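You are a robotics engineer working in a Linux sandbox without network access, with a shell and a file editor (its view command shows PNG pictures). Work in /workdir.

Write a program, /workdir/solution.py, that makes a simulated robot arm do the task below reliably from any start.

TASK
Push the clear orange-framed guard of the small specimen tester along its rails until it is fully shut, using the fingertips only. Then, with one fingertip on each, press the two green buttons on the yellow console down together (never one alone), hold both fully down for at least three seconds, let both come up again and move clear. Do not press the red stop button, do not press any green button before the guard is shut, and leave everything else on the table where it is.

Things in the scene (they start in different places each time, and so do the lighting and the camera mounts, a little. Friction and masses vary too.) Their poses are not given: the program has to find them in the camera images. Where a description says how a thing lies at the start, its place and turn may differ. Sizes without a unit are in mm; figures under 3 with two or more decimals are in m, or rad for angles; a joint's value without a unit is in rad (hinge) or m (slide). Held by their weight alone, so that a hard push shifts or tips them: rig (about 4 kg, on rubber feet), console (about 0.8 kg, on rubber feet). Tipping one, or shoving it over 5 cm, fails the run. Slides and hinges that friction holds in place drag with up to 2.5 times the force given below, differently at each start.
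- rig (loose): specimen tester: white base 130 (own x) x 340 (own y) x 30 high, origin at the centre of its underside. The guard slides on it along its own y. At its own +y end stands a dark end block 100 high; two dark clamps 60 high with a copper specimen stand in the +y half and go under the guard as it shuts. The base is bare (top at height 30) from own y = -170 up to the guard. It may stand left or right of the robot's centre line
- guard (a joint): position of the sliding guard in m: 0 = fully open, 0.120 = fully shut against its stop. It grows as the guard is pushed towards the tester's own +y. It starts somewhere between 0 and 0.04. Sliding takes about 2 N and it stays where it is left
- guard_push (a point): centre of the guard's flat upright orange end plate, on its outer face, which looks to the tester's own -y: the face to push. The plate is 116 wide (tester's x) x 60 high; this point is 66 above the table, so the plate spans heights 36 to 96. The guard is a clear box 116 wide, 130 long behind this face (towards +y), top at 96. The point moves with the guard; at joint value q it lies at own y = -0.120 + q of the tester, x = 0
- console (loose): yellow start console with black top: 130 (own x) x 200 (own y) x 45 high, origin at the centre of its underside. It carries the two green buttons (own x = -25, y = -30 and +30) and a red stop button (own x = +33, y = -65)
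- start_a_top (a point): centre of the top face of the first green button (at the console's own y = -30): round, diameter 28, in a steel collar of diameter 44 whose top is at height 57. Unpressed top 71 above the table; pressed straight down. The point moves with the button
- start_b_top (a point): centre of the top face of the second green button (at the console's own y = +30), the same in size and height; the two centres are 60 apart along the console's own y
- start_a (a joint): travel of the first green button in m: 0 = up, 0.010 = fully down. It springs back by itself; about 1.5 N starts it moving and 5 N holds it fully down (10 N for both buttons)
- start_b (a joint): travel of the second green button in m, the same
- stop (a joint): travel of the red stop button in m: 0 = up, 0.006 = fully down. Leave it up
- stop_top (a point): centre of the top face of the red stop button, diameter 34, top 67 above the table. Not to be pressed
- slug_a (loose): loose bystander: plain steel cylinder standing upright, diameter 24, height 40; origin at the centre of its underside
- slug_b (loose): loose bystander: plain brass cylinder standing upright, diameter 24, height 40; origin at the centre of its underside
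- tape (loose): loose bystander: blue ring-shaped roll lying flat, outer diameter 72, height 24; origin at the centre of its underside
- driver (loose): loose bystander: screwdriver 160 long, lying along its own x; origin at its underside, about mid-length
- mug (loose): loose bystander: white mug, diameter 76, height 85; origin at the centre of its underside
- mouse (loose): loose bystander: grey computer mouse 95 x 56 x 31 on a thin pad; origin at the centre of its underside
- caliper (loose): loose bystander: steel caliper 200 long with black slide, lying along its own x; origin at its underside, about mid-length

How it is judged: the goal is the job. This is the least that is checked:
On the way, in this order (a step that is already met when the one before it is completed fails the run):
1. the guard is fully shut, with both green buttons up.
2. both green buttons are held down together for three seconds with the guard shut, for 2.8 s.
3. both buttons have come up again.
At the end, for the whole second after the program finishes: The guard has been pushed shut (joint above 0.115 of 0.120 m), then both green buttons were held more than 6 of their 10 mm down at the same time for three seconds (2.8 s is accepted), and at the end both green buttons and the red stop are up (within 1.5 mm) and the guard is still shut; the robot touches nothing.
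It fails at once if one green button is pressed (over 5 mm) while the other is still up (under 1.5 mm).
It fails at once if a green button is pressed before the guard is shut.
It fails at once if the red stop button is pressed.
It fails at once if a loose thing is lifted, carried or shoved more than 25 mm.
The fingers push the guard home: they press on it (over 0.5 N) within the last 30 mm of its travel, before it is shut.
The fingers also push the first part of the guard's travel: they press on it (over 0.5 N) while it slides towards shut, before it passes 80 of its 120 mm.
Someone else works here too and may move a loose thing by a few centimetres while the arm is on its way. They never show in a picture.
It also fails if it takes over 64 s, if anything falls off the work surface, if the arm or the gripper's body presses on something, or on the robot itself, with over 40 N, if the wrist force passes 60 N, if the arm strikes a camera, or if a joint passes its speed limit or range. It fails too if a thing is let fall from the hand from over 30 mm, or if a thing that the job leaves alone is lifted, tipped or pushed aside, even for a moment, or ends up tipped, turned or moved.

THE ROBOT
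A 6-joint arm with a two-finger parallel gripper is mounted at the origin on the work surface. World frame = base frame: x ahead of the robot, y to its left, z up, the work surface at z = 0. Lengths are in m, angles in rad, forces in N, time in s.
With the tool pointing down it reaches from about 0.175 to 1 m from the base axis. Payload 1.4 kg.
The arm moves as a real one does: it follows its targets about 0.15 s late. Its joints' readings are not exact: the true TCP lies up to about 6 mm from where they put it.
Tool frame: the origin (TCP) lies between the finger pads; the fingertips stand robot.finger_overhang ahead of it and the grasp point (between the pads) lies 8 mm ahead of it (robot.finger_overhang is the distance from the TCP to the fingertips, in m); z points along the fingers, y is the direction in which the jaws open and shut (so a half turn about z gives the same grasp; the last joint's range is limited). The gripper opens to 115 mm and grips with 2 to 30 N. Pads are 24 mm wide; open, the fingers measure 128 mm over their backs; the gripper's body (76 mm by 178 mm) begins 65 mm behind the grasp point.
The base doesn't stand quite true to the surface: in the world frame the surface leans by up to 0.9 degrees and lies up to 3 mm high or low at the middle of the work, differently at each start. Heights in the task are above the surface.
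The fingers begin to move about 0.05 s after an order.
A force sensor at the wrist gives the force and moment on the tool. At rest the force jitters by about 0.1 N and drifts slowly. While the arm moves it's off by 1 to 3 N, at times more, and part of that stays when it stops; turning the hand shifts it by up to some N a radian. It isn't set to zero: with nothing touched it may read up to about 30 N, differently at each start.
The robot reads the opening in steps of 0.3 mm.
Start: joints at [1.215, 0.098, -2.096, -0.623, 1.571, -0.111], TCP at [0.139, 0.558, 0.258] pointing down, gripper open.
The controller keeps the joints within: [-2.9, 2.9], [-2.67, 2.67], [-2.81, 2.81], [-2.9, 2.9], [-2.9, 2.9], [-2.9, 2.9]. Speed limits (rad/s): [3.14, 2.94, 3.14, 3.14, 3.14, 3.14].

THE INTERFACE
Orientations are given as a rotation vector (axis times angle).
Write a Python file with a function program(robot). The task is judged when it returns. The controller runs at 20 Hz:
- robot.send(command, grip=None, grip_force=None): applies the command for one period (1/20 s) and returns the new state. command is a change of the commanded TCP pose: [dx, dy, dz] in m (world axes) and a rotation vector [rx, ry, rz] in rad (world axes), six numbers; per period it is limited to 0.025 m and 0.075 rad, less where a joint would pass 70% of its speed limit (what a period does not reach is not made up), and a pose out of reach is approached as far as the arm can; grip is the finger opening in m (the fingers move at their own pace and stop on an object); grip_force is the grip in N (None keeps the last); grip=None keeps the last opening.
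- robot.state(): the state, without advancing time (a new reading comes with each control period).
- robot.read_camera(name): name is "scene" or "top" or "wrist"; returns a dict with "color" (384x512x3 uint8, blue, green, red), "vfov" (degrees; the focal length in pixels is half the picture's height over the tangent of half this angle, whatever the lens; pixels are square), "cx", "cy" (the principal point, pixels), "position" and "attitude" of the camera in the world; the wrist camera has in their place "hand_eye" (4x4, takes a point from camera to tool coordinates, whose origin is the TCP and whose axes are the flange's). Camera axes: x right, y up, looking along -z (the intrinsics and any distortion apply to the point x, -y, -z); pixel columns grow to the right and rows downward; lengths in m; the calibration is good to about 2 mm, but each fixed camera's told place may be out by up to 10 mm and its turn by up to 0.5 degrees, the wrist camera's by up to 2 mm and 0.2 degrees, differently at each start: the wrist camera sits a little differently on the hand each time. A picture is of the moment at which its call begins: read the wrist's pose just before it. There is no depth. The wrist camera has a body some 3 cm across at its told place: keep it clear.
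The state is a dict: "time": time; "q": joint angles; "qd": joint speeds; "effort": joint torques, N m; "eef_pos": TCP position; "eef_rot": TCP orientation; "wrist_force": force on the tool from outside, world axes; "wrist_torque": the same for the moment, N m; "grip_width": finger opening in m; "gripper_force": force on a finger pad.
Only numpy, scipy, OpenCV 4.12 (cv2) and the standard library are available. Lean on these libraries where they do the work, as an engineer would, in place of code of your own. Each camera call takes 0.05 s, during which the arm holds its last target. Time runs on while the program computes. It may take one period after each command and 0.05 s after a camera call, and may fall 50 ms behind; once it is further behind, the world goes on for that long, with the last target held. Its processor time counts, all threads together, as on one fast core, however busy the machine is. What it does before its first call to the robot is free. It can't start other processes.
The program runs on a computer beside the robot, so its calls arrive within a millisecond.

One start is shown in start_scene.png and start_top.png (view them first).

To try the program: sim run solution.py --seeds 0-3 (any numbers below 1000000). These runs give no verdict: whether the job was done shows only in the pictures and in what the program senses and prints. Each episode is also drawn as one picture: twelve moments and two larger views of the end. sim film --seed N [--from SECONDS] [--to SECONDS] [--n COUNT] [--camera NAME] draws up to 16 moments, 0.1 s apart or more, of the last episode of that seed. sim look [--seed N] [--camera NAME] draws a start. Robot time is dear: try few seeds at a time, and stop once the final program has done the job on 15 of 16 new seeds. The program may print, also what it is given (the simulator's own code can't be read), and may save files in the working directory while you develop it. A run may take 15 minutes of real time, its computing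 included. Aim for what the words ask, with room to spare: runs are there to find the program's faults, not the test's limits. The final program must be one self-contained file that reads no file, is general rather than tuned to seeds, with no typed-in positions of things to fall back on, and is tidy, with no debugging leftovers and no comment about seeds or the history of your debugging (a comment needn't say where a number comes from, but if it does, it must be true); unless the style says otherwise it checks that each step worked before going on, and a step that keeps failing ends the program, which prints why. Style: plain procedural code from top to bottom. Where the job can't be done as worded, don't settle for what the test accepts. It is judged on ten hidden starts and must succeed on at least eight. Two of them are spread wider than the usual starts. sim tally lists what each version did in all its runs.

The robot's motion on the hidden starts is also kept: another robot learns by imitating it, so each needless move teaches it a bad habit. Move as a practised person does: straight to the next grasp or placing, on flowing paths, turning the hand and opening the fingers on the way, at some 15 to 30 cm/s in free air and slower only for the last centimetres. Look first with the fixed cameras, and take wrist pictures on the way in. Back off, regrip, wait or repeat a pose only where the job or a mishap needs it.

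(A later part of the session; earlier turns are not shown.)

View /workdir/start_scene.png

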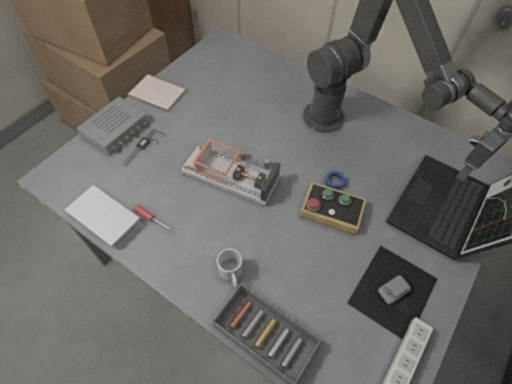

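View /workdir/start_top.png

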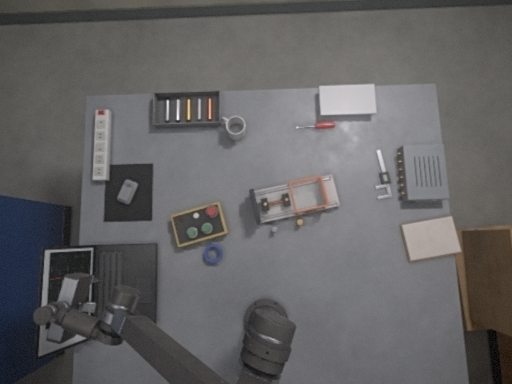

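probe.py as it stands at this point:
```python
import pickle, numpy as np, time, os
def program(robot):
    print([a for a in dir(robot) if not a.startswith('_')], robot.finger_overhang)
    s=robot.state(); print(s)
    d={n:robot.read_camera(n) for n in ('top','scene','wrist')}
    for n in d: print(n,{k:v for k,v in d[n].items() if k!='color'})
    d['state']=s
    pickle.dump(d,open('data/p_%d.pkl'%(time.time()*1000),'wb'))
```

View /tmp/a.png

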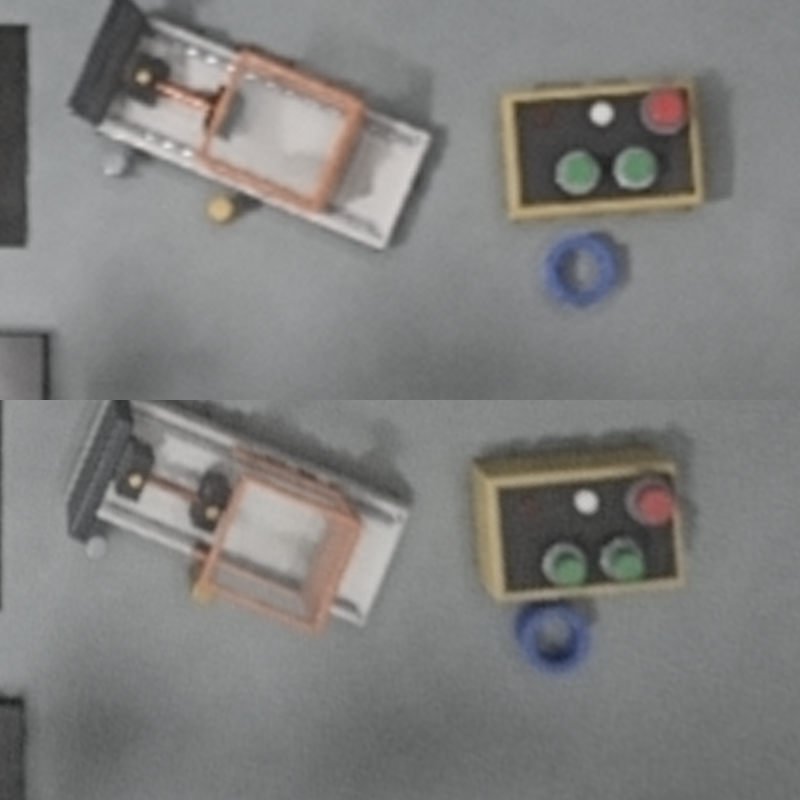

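```bash
cd /workdir; cat > probe.py <<'E'
import pickle, numpy as np
from scipy.spatial.transform import Rotation as Rot
def program(robot):
    s=robot.state(); log=[]; pics=[]
    C=dict(p=s['eef_pos'].copy(),R=Rot.from_rotvec(s['eef_rot']))
    def step(p,R,grip=None,tag=''):
        s=robot.send(np.r_[p-C['p'],(R*C['R'].inv()).as_rotvec()],grip=grip); C['p']=p;C['R']=R
        log.append((tag,p,s)); return s
    def pic():
        s=robot.state(); pics.append((s,robot.read_camera('wrist')))
    def move(p,R,T,grip=None,every=6,tag=''):
        p0,R0=C['p'],C['R']; rv=(R*R0.inv()).as_rotvec(); n=int(T*20)
        for i in range(1,n+1):
            u=i/n;u=u*u*(3-2*u)
            step(p0+(p-p0)*u,Rot.from_rotvec(rv*u)*R0,grip,tag)
            if every and i%every==0: pic()
    def hand(yaw,tilt): return Rot.from_euler('z',yaw)*Rot.from_euler('x',np.pi+tilt)
    yaw=np.radians(-22); u=np.array([-np.sin(yaw),np.cos(yaw),0]); P=np.array([.485,.107,0]); Z=np.array([0,0,1.])
    R=hand(yaw,np.radians(15))
    move(P-u*.035+Z*.2,R,3,0.0,tag='fly')
    for i in range(8): step(C['p'],R,tag='rest')
    pic()
    move(P-u*.035+Z*.088,R,1.2,every=4,tag='down')
    for i in range(8): s=step(C['p'],R,tag='rest')
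    pic(); f0=s['wrist_force']
    for i in range(200):
        s=step(C['p']+u*(.004 if i<22 else .001),R,tag='push')
        if -(s['wrist_force']-f0)@u>12: break
    for i in range(3): step(C['p'],R,tag='hold')
    pic()
    move(C['p']-u*.02+Z*.1,R,1,tag='up',every=5)
    B=np.array([.475,-.152,0]); R=hand(np.radians(4),0)
    move(B+Z*.17,R,2,.053,tag='fly2')
    move(B+Z*.105,R,1,every=4,tag='down2')
    for i in range(8): s=step(C['p'],R,tag='rest')
    pic(); f0=s['wrist_force']
    for i in range(35):
        s=step(C['p']-Z*.001,R,tag='press')
        if (s['wrist_force']-f0)[2]>16: break
    for i in range(20): s=step(C['p'],R,tag='hold')
    pic()
    move(B+Z*.17,R,1,tag='up2')
    pickle.dump((log,pics),open('data/probe.pkl','wb'))
E
sim run probe.py --seeds 0; cat > /tmp/v.py <<'E'
import pickle,numpy as np,cv2
np.set_printoptions(precision=2,suppress=True,linewidth=160)
log,pics=pickle.load(open('data/probe.pkl','rb'))
for t,p,s in log:
    if t in('push','hold','press','rest','down','up'): print(t,round(s['time'],2),p*1e3,(p-s['eef_pos'])*1e3,s['wrist_force']-log[0][2]['wrist_force'],(s['wrist_torque']-log[0][2]['wrist_torque']),round(s['grip_width'],4))
ims=[c['color'] for s,c in pics];print(len(ims))
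ims=ims[4:]
while len(ims)%4: ims.append(ims[0]*0)
g=np.vstack([np.hstack(ims[i:i+4]) for i in range(0,len(ims),4)])
cv2.imwrite('/tmp/a.png',g[:384*4]);cv2.imwrite('/tmp/b.png',g[384*4:])
E
python3 /tmp/v.py; ls pics
```

View /tmp/a.png

View /tmp/b.png

```text
seed 0: ran (19.3 s)
  peaks (forces smoothed over 0.04 s; joint_speed as a share of its limit): {'wrist_N': 40.26, 'joint_speed': 0.24}
seed 0 drawn, picture: /workdir/pics/film_2_0.png
1 run
rest 3.55 [471.89  74.55 200.  ] [ 0.28 -1.6  -1.34] [ 1.63 -2.49 -0.33] [-0.39  0.22  0.07] 0.0006
rest 3.6 [471.89  74.55 200.  ] [-0.   -1.13 -1.21] [ 1.1  -2.04 -0.36] [-0.39  0.22  0.06] 0.0006
rest 3.65 [471.89  74.55 200.  ] [-0.04 -1.01 -1.19] [ 1.13 -2.08 -0.18] [-0.39  0.25  0.06] 0.0006
rest 3.7 [471.89  74.55 200.  ] [-0.07 -1.   -1.22] [ 1.19 -2.02 -0.16] [-0.39  0.26  0.07] 0.0006
rest 3.75 [471.89  74.55 200.  ] [-0.08 -1.   -1.24] [ 1.32 -2.04 -0.3 ] [-0.38  0.25  0.06] 0.0006
rest 3.8 [471.89  74.55 200.  ] [-0.08 -1.   -1.24] [ 1.24 -2.04 -0.2 ] [-0.38  0.26  0.05] 0.0006
rest 3.85 [471.89  74.55 200.  ] [-0.08 -1.   -1.24] [ 1.19 -2.04 -0.13] [-0.38  0.25  0.06] 0.0006
rest 3.9 [471.89  74.55 200.  ] [-0.09 -0.99 -1.24] [ 1.25 -2.22 -0.23] [-0.38  0.25  0.05] 0.0006
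down 4.0 [471.89  74.55 199.43] [-0.09 -0.92 -1.8 ] [ 0.98 -1.92 -0.23] [-0.39  0.25  0.06] 0.0006
down 4.05 [471.89  74.55 197.8 ] [-0.17 -0.86 -3.49] [ 1.21 -2.08 -0.15] [-0.38  0.26  0.06] 0.0006
down 4.1 [471.89  74.55 195.19] [-0.43 -0.82 -6.09] [ 1.23 -2.22  0.02] [-0.37  0.26  0.07] 0.0006
down 4.15 [471.89  74.55 191.7 ] [-0.99 -0.75 -9.25] [ 1.28 -2.21  0.2 ] [-0.38  0.25  0.06] 0.0006
down 4.25 [471.89  74.55 187.44] [-1.44 -0.67 -9.69] [ 1.55 -2.61  0.59] [-0.38  0.23  0.05] 0.0006
down 4.3 [471.89  74.55 182.5 ] [ -0.9   -0.68 -11.59] [ 1.45 -2.3   0.3 ] [-0.4   0.27  0.08] 0.0006
down 4.35 [471.89  74.55 176.97] [ -0.76  -0.69 -14.07] [ 1.31 -2.55 -0.21] [-0.39  0.27  0.06] 0.0006
down 4.4 [471.89  74.55 170.96] [ -0.9   -0.68 -16.45] [ 0.69 -1.79  0.53] [-0.37  0.26  0.07] 0.0006
down 4.5 [471.89  74.55 164.56] [ -0.47  -0.71 -12.62] [ 1.48 -2.02 -0.59] [-0.38  0.24  0.06] 0.0006
down 4.55 [471.89  74.55 157.87] [  0.13  -0.73 -14.39] [ 1.78 -1.35 -0.8 ] [-0.38  0.26  0.07] 0.0006
down 4.6 [471.89  74.55 150.98] [ -0.12  -0.71 -17.2 ] [ 1.67 -1.76  0.2 ] [-0.38  0.25  0.06] 0.0006
down 4.65 [471.89  74.55 144.  ] [ -0.7   -0.67 -19.62] [ 1.85 -2.14  0.19] [-0.38  0.23  0.07] 0.0006
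down 4.75 [471.89  74.55 137.02] [ -0.45  -0.68 -14.12] [ 0.99 -3.03  0.4 ] [-0.39  0.25  0.05] 0.0006
down 4.8 [471.89  74.55 130.13] [  0.28  -0.72 -15.19] [ 0.86 -2.44 -0.82] [-0.39  0.26  0.06] 0.0006
down 4.85 [471.89  74.55 123.44] [  0.08  -0.71 -17.24] [ 1.39 -2.73 -0.18] [-0.4   0.25  0.05] 0.0006
down 4.9 [471.89  74.55 117.04] [ -0.49  -0.66 -18.76] [ 1.81 -2.59  0.72] [-0.38  0.24  0.05] 0.0006
down 5.0 [471.89  74.55 111.03] [ -0.26  -0.67 -12.42] [ 2.08 -2.66 -0.21] [-0.4   0.26  0.05] 0.0006
down 5.05 [471.89  74.55 105.5 ] [  0.44  -0.73 -12.52] [ 1.1  -2.4  -0.62] [-0.4   0.25  0.07] 0.0006
down 5.1 [471.89  74.55 100.56] [  0.3   -0.73 -13.32] [ 0.51 -1.98 -0.69] [-0.37  0.24  0.05] 0.0006
down 5.15 [471.89  74.55  96.3 ] [ -0.14  -0.69 -13.52] [ 0.09 -2.52 -0.62] [-0.38  0.25  0.06] 0.0006
down 5.25 [471.89  74.55  92.81] [ 0.07 -0.7  -7.65] [ 1.29 -3.36  0.04] [-0.4   0.23  0.07] 0.0006
down 5.3 [471.89  74.55  90.2 ] [ 0.53 -0.74 -6.58] [ 1.65 -2.34 -0.73] [-0.38  0.24  0.05] 0.0006
down 5.35 [471.89  74.55  88.57] [ 0.42 -0.74 -5.87] [ 1.41 -1.94  0.4 ] [-0.38  0.23  0.07] 0.0006
down 5.4 [471.89  74.55  88.  ] [ 0.17 -0.72 -4.63] [ 1.   -1.69 -0.52] [-0.4   0.23  0.05] 0.0006
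rest 5.5 [471.89  74.55  88.  ] [ 0.31 -0.72 -1.59] [ 0.94 -2.36 -0.28] [-0.39  0.24  0.07] 0.0006
rest 5.55 [471.89  74.55  88.  ] [ 0.34 -0.72 -0.99] [ 1.32 -2.13  0.18] [-0.39  0.23  0.06] 0.0006
rest 5.6 [471.89  74.55  88.  ] [ 0.21 -0.72 -1.02] [ 1.15 -2.26 -0.01] [-0.4   0.24  0.07] 0.0006
rest 5.65 [471.89  74.55  88.  ] [ 0.08 -0.71 -1.15] [ 1.08 -2.02  0.17] [-0.37  0.24  0.06] 0.0006
rest 5.7 [471.89  74.55  88.  ] [ 0.03 -0.71 -1.21] [ 1.13 -2.03  0.02] [-0.4   0.24  0.06] 0.0006
rest 5.75 [471.89  74.55  88.  ] [ 0.01 -0.7  -1.23] [ 1.34 -2.17 -0.06] [-0.39  0.23  0.06] 0.0006
rest 5.8 [471.89  74.55  88.  ] [ 0.   -0.69 -1.24] [ 1.28 -2.09 -0.05] [-0.4   0.25  0.06] 0.0006
rest 5.85 [471.89  74.55  88.  ] [-0.04 -0.7  -1.26] [ 1.35 -2.18 -0.02] [-0.38  0.24  0.06] 0.0006
push 5.95 [473.39  78.26  88.  ] [ 1.31  3.03 -1.34] [ 1.52 -2.18  0.03] [-0.38  0.25  0.04] 0.0006
push 6.0 [474.89  81.97  88.  ] [ 2.56  6.48 -1.49] [ 1.58 -2.32  0.29] [-0.41  0.26  0.06] 0.0006
push 6.05 [476.38  85.67  88.  ] [ 3.27  8.7  -1.84] [ 1.1  -2.56  0.18] [-0.42  0.25  0.08] 0.0006
push 6.1 [477.88  89.38  88.  ] [ 3.48  9.71 -2.06] [ 1.42 -1.97  0.39] [-0.41  0.25  0.07] 0.0006
push 6.15 [479.38  93.09  88.  ] [ 3.37  9.96 -2.13] [ 1.03 -2.15  0.47] [-0.38  0.25  0.05] 0.0006
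push 6.2 [480.88  96.8   88.  ] [ 3.22  9.86 -2.03] [ 1.15 -2.31  0.39] [-0.39  0.26  0.07] 0.0006
push 6.25 [482.38 100.51  88.  ] [ 3.22  9.66 -1.79] [ 0.71 -2.46  0.23] [-0.38  0.25  0.05] 0.0006
push 6.3 [483.88 104.22  88.  ] [ 3.33  9.48 -1.54] [ 0.62 -2.89  0.1 ] [-0.37  0.24  0.07] 0.0006
push 6.35 [485.37 107.93  88.  ] [ 3.52  9.35 -1.31] [ 0.98 -2.35  0.5 ] [-0.38  0.24  0.05] 0.0006
push 6.4 [486.87 111.64  88.  ] [ 3.7   9.59 -1.11] [-1.12 -5.71  2.16] [-0.83  0.54  0.09] 0.0006
push 6.45 [488.37 115.34  88.  ] [ 3.71  9.58 -1.18] [-0.24 -4.62  1.93] [-0.76  0.47  0.07] 0.0006
push 6.5 [489.87 119.05  88.  ] [ 3.72  9.61 -1.23] [-0.8  -5.08  1.76] [-0.77  0.44  0.05] 0.0006
push 6.55 [491.37 122.76  88.  ] [ 3.7   9.61 -1.27] [-0.84 -5.57  1.81] [-0.79  0.43  0.06] 0.0006
push 6.6 [492.87 126.47  88.  ] [ 3.68  9.58 -1.3 ] [-0.34 -5.29  1.99] [-0.77  0.44  0.06] 0.0006
push 6.65 [494.37 130.18  88.  ] [ 3.65  9.55 -1.34] [ 0.51 -5.09  2.17] [-0.73  0.43  0.08] 0.0006
push 6.7 [495.86 133.89  88.  ] [ 3.62  9.51 -1.37] [ 0.97 -4.99  3.15] [-0.75  0.42  0.07] 0.0006
push 6.75 [497.36 137.6   88.  ] [ 3.59  9.47 -1.41] [ 0.02 -5.1   3.07] [-0.74  0.43  0.08] 0.0006
push 6.8 [498.86 141.31  88.  ] [ 3.56  9.45 -1.43] [-0.34 -5.14  2.92] [-0.72  0.43  0.08] 0.0006
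push 6.85 [500.36 145.01  88.  ] [ 3.54  9.41 -1.47] [ 0.62 -5.    3.85] [-0.71  0.44  0.06] 0.0006
push 6.9 [501.86 148.72  88.  ] [ 3.53  9.4  -1.49] [-0.55 -4.99  4.17] [-0.71  0.45  0.06] 0.0006
push 6.95 [503.36 152.43  88.  ] [ 3.5   9.39 -1.53] [-0.4  -4.82  3.57] [-0.7   0.46  0.06] 0.0006
push 7.0 [504.85 156.14  88.  ] [ 3.5   9.38 -1.54] [ 0.06 -4.7   3.17] [-0.71  0.42  0.06] 0.0006
push 7.05 [505.23 157.07  88.  ] [ 2.39  6.62 -1.51] [ 0.34 -5.44  3.65] [-0.73  0.36  0.04] 0.0006
push 7.1 [505.6 158.   88. ] [ 1.36  4.15 -1.48] [ 0.47 -4.09  3.45] [-0.68  0.37  0.05] 0.0006
push 7.15 [505.98 158.92  88.  ] [ 0.71  2.59 -1.41] [ 0.65 -3.92  3.29] [-0.69  0.37  0.05] 0.0006
push 7.2 [506.35 159.85  88.  ] [ 0.49  1.95 -1.32] [ 0.77 -4.49  2.53] [-0.73  0.3   0.  ] 0.0006
push 7.25 [506.73 160.78  88.  ] [ 0.51  1.86 -1.28] [ 1.29 -4.78  1.81] [-0.79  0.18  0.  ] 0.0006
push 7.3 [507.1 161.7  88. ] [ 0.61  1.97 -1.3 ] [ 1.91 -5.26  1.91] [-0.85  0.1  -0.05] 0.0006
push 7.35 [507.48 162.63  88.  ] [ 0.68  2.11 -1.32] [ 2.34 -5.29  2.03] [-0.88  0.06 -0.05] 0.0006
push 7.4 [507.85 163.56  88.  ] [ 0.69  2.19 -1.34] [ 1.96 -5.28  1.94] [-0.88  0.09 -0.05] 0.0006
push 7.45 [508.23 164.49  88.  ] [ 0.69  2.21 -1.36] [ 1.92 -5.06  1.63] [-0.89  0.1  -0.04] 0.0006
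push 7.5 [508.6  165.41  88.  ] [ 0.67  2.17 -1.36] [ 1.94 -5.28  1.86] [-0.87  0.1  -0.03] 0.0006
push 7.55 [508.97 166.34  88.  ] [ 0.66  2.12 -1.35] [ 2.2  -5.1   1.91] [-0.86  0.1  -0.03] 0.0006
push 7.6 [509.35 167.27  88.  ] [ 0.62  2.07 -1.36] [ 1.96 -5.17  1.84] [-0.86  0.08 -0.06] 0.0006
push 7.65 [509.72 168.19  88.  ] [ 0.61  2.01 -1.36] [ 1.77 -5.46  2.06] [-0.84  0.07 -0.05] 0.0006
push 7.7 [510.1  169.12  88.  ] [ 0.61  1.95 -1.36] [ 1.86 -5.1   1.84] [-0.86  0.09 -0.03] 0.0006
push 7.75 [510.47 170.05  88.  ] [ 0.67  1.92 -1.3 ] [ 1.58 -5.06  1.96] [-0.85  0.11 -0.04] 0.0006
push 7.8 [510.85 170.98  88.  ] [ 0.71  1.89 -1.28] [ 2.13 -4.91  2.15] [-0.85  0.09 -0.05] 0.0006
push 7.85 [511.22 171.9   88.  ] [ 0.72  1.86 -1.27] [ 2.05 -5.23  2.2 ] [-0.85  0.11 -0.03] 0.0006
push 7.9 [511.6  172.83  88.  ] [ 0.73  1.84 -1.26] [ 1.89 -4.91  2.43] [-0.85  0.09 -0.02] 0.0006
push 7.95 [511.97 173.76  88.  ] [ 0.74  1.83 -1.25] [ 1.82 -5.13  2.33] [-0.84  0.1  -0.05] 0.0006
push 8.0 [512.35 174.68  88.  ] [ 0.75  1.81 -1.25] [ 1.56 -5.3   2.26] [-0.84  0.1  -0.03] 0.0006
push 8.05 [512.72 175.61  88.  ] [ 0.76  1.8  -1.25] [ 1.8  -4.92  1.96] [-0.83  0.11 -0.02] 0.0006
push 8.1 [513.1  176.54  88.  ] [ 0.78  1.8  -1.23] [ 1.85 -4.96  2.47] [-0.82  0.11 -0.03] 0.0006
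push 8.15 [513.47 177.47  88.  ] [ 0.79  1.79 -1.22] [ 1.36 -5.3   2.25] [-0.82  0.11 -0.02] 0.0006
push 8.2 [513.84 178.39  88.  ] [ 0.78  1.78 -1.23] [ 1.42 -5.1   2.44] [-0.8   0.1  -0.02] 0.0006
push 8.25 [514.22 179.32  88.  ] [ 0.78  1.78 -1.24] [ 1.69 -5.49  2.55] [-0.82  0.14 -0.02] 0.0006
push 8.3 [514.59 180.25  88.  ] [ 0.77  1.77 -1.24] [ 1.84 -5.33  2.48] [-0.82  0.14 -0.  ] 0.0006
push 8.35 [514.97 181.17  88.  ] [ 0.81  1.78 -1.21] [ 1.14 -5.62  2.84] [-0.82  0.14 -0.01] 0.0006
push 8.4 [515.34 182.1   88.  ] [ 0.81  1.78 -1.2 ] [ 1.42 -5.35  2.75] [-0.8   0.17 -0.03] 0.0006
push 8.45 [515.72 183.03  88.  ] [ 0.81  1.78 -1.2 ] [ 1.11 -5.09  2.77] [-0.78  0.16 -0.02] 0.0006
push 8.5 [516.09 183.96  88.  ] [ 0.8   1.78 -1.21] [ 1.49 -4.91  2.4 ] [-0.78  0.17 -0.  ] 0.0006
push 8.55 [516.47 184.88  88.  ] [ 0.8   1.77 -1.21] [ 1.36 -5.11  2.3 ] [-0.79  0.18 -0.02] 0.0006
push 8.6 [516.84 185.81  88.  ] [ 0.8   1.77 -1.22] [ 1.38 -5.19  2.16] [-0.79  0.2  -0.01] 0.0006
push 8.65 [517.22 186.74  88.  ] [ 0.82  1.77 -1.2 ] [ 1.24 -5.71  2.19] [-0.76  0.21 -0.  ] 0.0006
push 8.7 [517.59 187.66  88.  ] [ 0.82  1.78 -1.2 ] [ 1.24 -5.27  2.72] [-0.75  0.2  -0.01] 0.0006
push 8.75 [517.97 188.59  88.  ] [ 0.81  1.77 -1.21] [ 1.48 -4.86  2.68] [-0.77  0.19 -0.01] 0.0006
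push 8.8 [518.34 189.52  88.  ] [ 0.81  1.77 -1.21] [ 1.37 -4.93  2.54] [-0.76  0.22  0.01] 0.0006
push 8.85 [518.71 190.45  88.  ] [ 0.82  1.77 -1.19] [ 0.81 -4.78  2.32] [-0.75  0.24  0.01] 0.0006
push 8.9 [519.09 191.37  88.  ] [ 0.82  1.78 -1.2 ] [ 0.96 -5.18  2.48] [-0.75  0.22  0.02] 0.0006
push 8.95 [519.46 192.3   88.  ] [ 0.82  1.78 -1.2 ] [ 0.33 -5.17  2.45] [-0.76  0.23  0.03] 0.0006
push 9.0 [519.84 193.23  88.  ] [ 0.83  1.78 -1.19] [ 0.88 -5.24  3.  ] [-0.74  0.24  0.03] 0.0006
push 9.05 [520.21 194.16  88.  ] [ 0.82  1.77 -1.2 ] [ 0.54 -5.29  2.79] [-0.75  0.27  0.02] 0.0006
push 9.1 [520.59 195.08  88.  ] [ 0.82  1.79 -1.2 ] [ 0.3  -4.81  3.03] [-0.77  0.31  0.03] 0.0006
push 9.15 [520.96 196.01  88.  ] [ 0.94  2.46 -1.03] [ -9.39 -14.06  14.2 ] [-1.84  1.94  0.37] 0.0003
hold 9.2 [520.96 196.01  88.  ] [ 0.85  2.3  -0.96] [-14.64 -19.47  21.02] [-2.44  2.74  0.51] 0.0003
hold 9.25 [520.96 196.01  88.  ] [ 0.82  2.21 -0.94] [-17.44 -22.17  23.89] [-2.84  3.17  0.59] 0.0003
hold 9.3 [520.96 196.01  88.  ] [ 0.76  2.09 -0.97] [-14.35 -20.35  20.59] [-2.63  2.7   0.46] 0.0003
up 9.4 [520.91 195.88  88.72] [ 0.47  1.7  -0.28] [-13.95 -19.29  19.49] [-2.55  2.65  0.46] 0.0003
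up 9.45 [520.75 195.49  90.8 ] [0.29 1.3  1.81] [-13.87 -19.39  20.  ] [-2.52  2.62  0.46] 0.0003
up 9.5 [520.51 194.88  94.07] [0.08 0.7  5.03] [-10.56 -18.21  16.84] [-2.46  2.04  0.33] 0.0003
up 9.55 [520.18 194.08  98.4 ] [ 0.02 -0.03  9.06] [  2.46 -13.01   0.67] [-2.31  0.06 -0.19] 0.0006
up 9.6 [519.79 193.11 103.62] [ 0.53 -1.23 13.45] [ 1.87 -8.1  -4.46] [-1.63  0.34 -0.05] 0.0006
up 9.7 [519.34 192.   109.6 ] [ 1.07 -2.56 13.  ] [ 0.01 -4.93 -3.55] [-1.1   0.56  0.07] 0.0006
up 9.75 [518.85 190.78 116.17] [ 0.38 -3.59 15.18] [ 0.07 -4.99 -2.86] [-0.99  0.5   0.06] 0.0006
up 9.8 [518.33 189.48 123.2 ] [-0.24 -4.62 17.35] [ 0.95 -2.34 -0.79] [-0.51  0.29  0.06] 0.0006
up 9.85 [517.78 188.12 130.53] [-0.97 -5.29 18.71] [ 1.22 -2.03  0.15] [-0.38  0.25  0.07] 0.0006
up 9.9 [517.22 186.74 138.  ] [-1.48 -5.63 19.45] [ 0.58 -1.48 -0.76] [-0.39  0.24  0.06] 0.0006
up 10.0 [516.66 185.35 145.48] [-1.76 -4.73 12.07] [ 1.24 -1.13 -0.11] [-0.39  0.23  0.06] 0.0006
up 10.05 [516.11 183.99 152.8 ] [-2.4  -5.2  13.25] [ 1.35 -1.19  0.09] [-0.37  0.23  0.06] 0.0006
up 10.1 [515.58 182.69 159.82] [-2.27 -5.4  15.45] [ 1.91 -2.04 -0.19] [-0.4   0.25  0.06] 0.0006
up 10.15 [515.09 181.47 166.4 ] [-1.81 -5.34 16.93] [ 1.3  -1.13 -1.13] [-0.39  0.23  0.07] 0.0006
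up 10.2 [514.64 180.36 172.38] [-1.56 -5.16 16.75] [ 0.94 -1.4  -0.79] [-0.4   0.24  0.06] 0.0006
up 10.3 [514.25 179.39 177.6 ] [-1.26 -3.88  8.62] [ 1.35 -2.63  0.96] [-0.37  0.25  0.06] 0.0006
up 10.35 [513.93 178.59 181.93] [-1.42 -3.87  8.02] [ 1.34 -2.79  0.04] [-0.39  0.24  0.06] 0.0006
up 10.4 [513.68 177.99 185.2 ] [-1.02 -3.56  8.04] [ 0.96 -1.71  0.25] [-0.37  0.24  0.07] 0.0006
up 10.45 [513.52 177.6  187.28] [-0.49 -2.98  7.24] [ 1.07 -1.61 -0.53] [-0.38  0.26  0.05] 0.0006
up 10.5 [513.47 177.47 188.  ] [-0.24 -2.27  4.87] [ 1.44 -2.37  0.57] [-0.39  0.25  0.06] 0.0006
rest 14.15 [ 475. -152.  105.] [-0.15 -0.74 -1.81] [ 1.23 -0.81 -0.12] [-0.13  0.08  0.07] 0.0531
rest 14.2 [ 475. -152.  105.] [-0.11 -0.77 -1.26] [ 1.41 -1.27 -0.07] [-0.11  0.08  0.05] 0.0531
rest 14.25 [ 475. -152.  105.] [-0.18 -0.73 -1.21] [ 1.3  -1.39  0.09] [-0.12  0.08  0.05] 0.0531
rest 14.3 [ 475. -152.  105.] [-0.28 -0.69 -1.31] [ 1.37 -1.23  0.12] [-0.14  0.08  0.05] 0.0531
rest 14.35 [ 475. -152.  105.] [-0.32 -0.68 -1.35] [ 1.32 -1.44  0.17] [-0.14  0.08  0.04] 0.0531
rest 14.4 [ 475. -152.  105.] [-0.32 -0.66 -1.36] [ 1.47 -1.45 -0.03] [-0.13  0.09  0.04] 0.0531
rest 14.45 [ 475. -152.  105.] [-0.33 -0.66 -1.36] [ 1.23 -1.44  0.1 ] [-0.14  0.07  0.04] 0.0531
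rest 14.5 [ 475. -152.  105.] [-0.33 -0.66 -1.37] [ 1.3  -1.28  0.07] [-0.14  0.08  0.04] 0.0531
press 14.6 [ 475. -152.  104.] [-0.35 -0.65 -2.38] [ 1.38 -1.22  0.16] [-0.13  0.07  0.04] 0.0531
press 14.65 [ 475. -152.  103.] [-0.42 -0.62 -3.44] [ 1.23 -1.49  0.12] [-0.13  0.09  0.05] 0.0531
press 14.7 [ 475. -152.  102.] [-0.6  -0.53 -4.38] [ 1.43 -1.41  0.18] [-0.12  0.08  0.03] 0.0531
press 14.75 [ 475. -152.  101.] [-0.69 -0.49 -4.83] [ 1.25 -1.53  0.28] [-0.13  0.06  0.05] 0.0531
press 14.8 [ 475. -152.  100.] [-0.63 -0.52 -4.81] [ 1.31 -1.45  0.35] [-0.13  0.08  0.04] 0.0531
press 14.85 [ 475. -152.   99.] [-0.49 -0.59 -4.52] [ 1.13 -1.42 -0.13] [-0.12  0.08  0.05] 0.0531
press 14.9 [ 475. -152.   98.] [-0.34 -0.66 -4.19] [ 1.03 -1.65 -0.18] [-0.13  0.1   0.05] 0.0531
press 14.95 [ 475. -152.   97.] [-0.21 -0.72 -3.91] [ 1.14 -1.5  -0.13] [-0.12  0.07  0.06] 0.0531
press 15.0 [ 475. -152.   96.] [-0.16 -0.74 -3.76] [ 1.13 -1.54 -0.16] [-0.11  0.07  0.05] 0.0531
press 15.05 [ 475. -152.   95.] [-0.16 -0.74 -3.73] [ 1.21 -1.65  0.39] [-0.14  0.07  0.05] 0.0531
press 15.1 [ 475. -152.   94.] [-0.19 -0.73 -3.76] [ 1.3  -0.97  0.39] [-0.15  0.07  0.05] 0.0531
press 15.15 [ 475. -152.   93.] [-0.22 -0.71 -3.82] [ 0.82 -1.12  0.02] [-0.13  0.08  0.04] 0.0531
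press 15.2 [ 475. -152.   92.] [-0.25 -0.7  -3.87] [ 1.35 -1.6   0.08] [-0.12  0.07  0.05] 0.0531
press 15.25 [ 475. -152.   91.] [-0.3  -0.69 -3.95] [ 0.43 -0.51  2.88] [0.01 0.24 0.06] 0.0531
press 15.3 [ 475. -152.   90.] [-0.32 -0.67 -4.04] [-0.77 -0.18  3.36] [0.12 0.45 0.05] 0.0531
press 15.35 [ 475. -152.   89.] [-0.32 -0.68 -4.11] [-0.67 -0.21  3.94] [0.15 0.45 0.07] 0.0531
press 15.4 [ 475. -152.   88.] [-0.34 -0.68 -4.17] [-1.18  0.29  5.  ] [0.22 0.55 0.06] 0.0531
press 15.45 [ 475. -152.   87.] [-0.34 -0.68 -4.19] [-1.25  0.97  5.68] [0.27 0.59 0.06] 0.0531
press 15.5 [ 475. -152.   86.] [-0.34 -0.68 -4.19] [-1.8   0.75  6.36] [0.33 0.67 0.07] 0.0531
press 15.55 [ 475. -152.   85.] [-0.37 -0.69 -4.22] [-2.38  0.72  6.58] [0.36 0.74 0.05] 0.0531
press 15.6 [ 475. -152.   84.] [-0.37 -0.69 -4.25] [-2.35  0.98  7.65] [0.42 0.78 0.05] 0.0531
press 15.65 [ 475. -152.   83.] [-0.38 -0.7  -4.28] [-2.51  1.15  8.  ] [0.45 0.85 0.04] 0.0531
press 15.7 [ 475. -152.   82.] [-0.39 -0.7  -4.32] [-3.28  1.9   8.96] [0.48 0.92 0.05] 0.0531
press 15.75 [ 475. -152.   81.] [-0.41 -0.7  -4.37] [-3.28  1.91  9.42] [0.53 1.01 0.04] 0.0531
press 15.8 [ 475. -152.   80.] [-0.58 -0.67 -4.64] [-10.44   4.98  23.71] [1.1  2.17 0.06] 0.0531
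hold 15.85 [ 475. -152.   80.] [-1.27 -0.33 -4.54] [-11.18   4.71  28.14] [1.18 2.34 0.08] 0.0531
hold 15.9 [ 475. -152.   80.] [-1.72 -0.13 -4.39] [-13.46   5.76  34.67] [1.44 2.75 0.09] 0.0531
hold 15.95 [ 475. -152.   80.] [-1.99 -0.01 -4.34] [-14.37   6.25  36.91] [1.51 2.89 0.09] 0.0531
hold 16.0 [ 475. -152.   80.] [-2.06  0.03 -4.32] [-14.4    6.07  36.78] [1.52 2.91 0.09] 0.0531
hold 16.05 [ 475. -152.   80.] [-2.08  0.03 -4.34] [-14.44   5.96  36.1 ] [1.5  2.86 0.09] 0.0531
hold 16.1 [ 475. -152.   80.] [-2.08  0.03 -4.33] [-14.19   6.05  36.15] [1.51 2.88 0.08] 0.0531
hold 16.15 [ 475. -152.   80.] [-2.07  0.03 -4.34] [-14.48   5.96  35.91] [1.52 2.89 0.11] 0.0531
hold 16.2 [ 475. -152.   80.] [-2.09  0.03 -4.34] [-14.45   5.98  35.86] [1.49 2.9  0.09] 0.0531
hold 16.25 [ 475. -152.   80.] [-2.08  0.03 -4.34] [-14.45   6.03  35.82] [1.49 2.91 0.1 ] 0.0531
hold 16.3 [ 475. -152.   80.] [-2.08  0.03 -4.33] [-14.4    5.95  35.78] [1.52 2.89 0.1 ] 0.0531
hold 16.35 [ 475. -152.   80.] [-2.09  0.04 -4.35] [-14.46   6.11  35.9 ] [1.52 2.89 0.1 ] 0.0531
hold 16.4 [ 475. -152.   80.] [-2.09  0.04 -4.35] [-14.58   5.99  35.82] [1.54 2.89 0.09] 0.0531
hold 16.45 [ 475. -152.   80.] [-2.09  0.03 -4.35] [-14.51   6.06  35.79] [1.5  2.89 0.1 ] 0.0531
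hold 16.5 [ 475. -152.   80.] [-2.09  0.03 -4.34] [-14.48   6.08  35.78] [1.51 2.9  0.09] 0.0531
hold 16.55 [ 475. -152.   80.] [-2.09  0.04 -4.34] [-14.58   6.2   35.94] [1.52 2.89 0.09] 0.0531
hold 16.6 [ 475. -152.   80.] [-2.07  0.02 -4.33] [-14.49   5.98  36.02] [1.52 2.89 0.09] 0.0531
hold 16.65 [ 475. -152.   80.] [-2.09  0.04 -4.35] [-14.53   6.05  35.92] [1.53 2.89 0.1 ] 0.0531
hold 16.7 [ 475. -152.   80.] [-2.09  0.03 -4.35] [-14.46   6.01  35.86] [1.51 2.88 0.11] 0.0531
hold 16.75 [ 475. -152.   80.] [-2.09  0.03 -4.35] [-14.61   6.18  35.91] [1.54 2.88 0.09] 0.0531
hold 16.8 [ 475. -152.   80.] [-2.09  0.02 -4.35] [-14.44   6.04  36.05] [1.51 2.91 0.11] 0.0531
39
film_2_0.png
look_1.png
look_10.png
look_11.png
look_12.png
look_13.png
look_14.png
look_15.png
look_16.png
look_17.png
look_18.png
look_19.png
look_2.png
look_20.png
look_21.png
look_22.png
look_23.png
look_24.png
look_3.png
look_4.png
look_5.png
look_6.png
look_7.png
look_8.png
look_9.png
```

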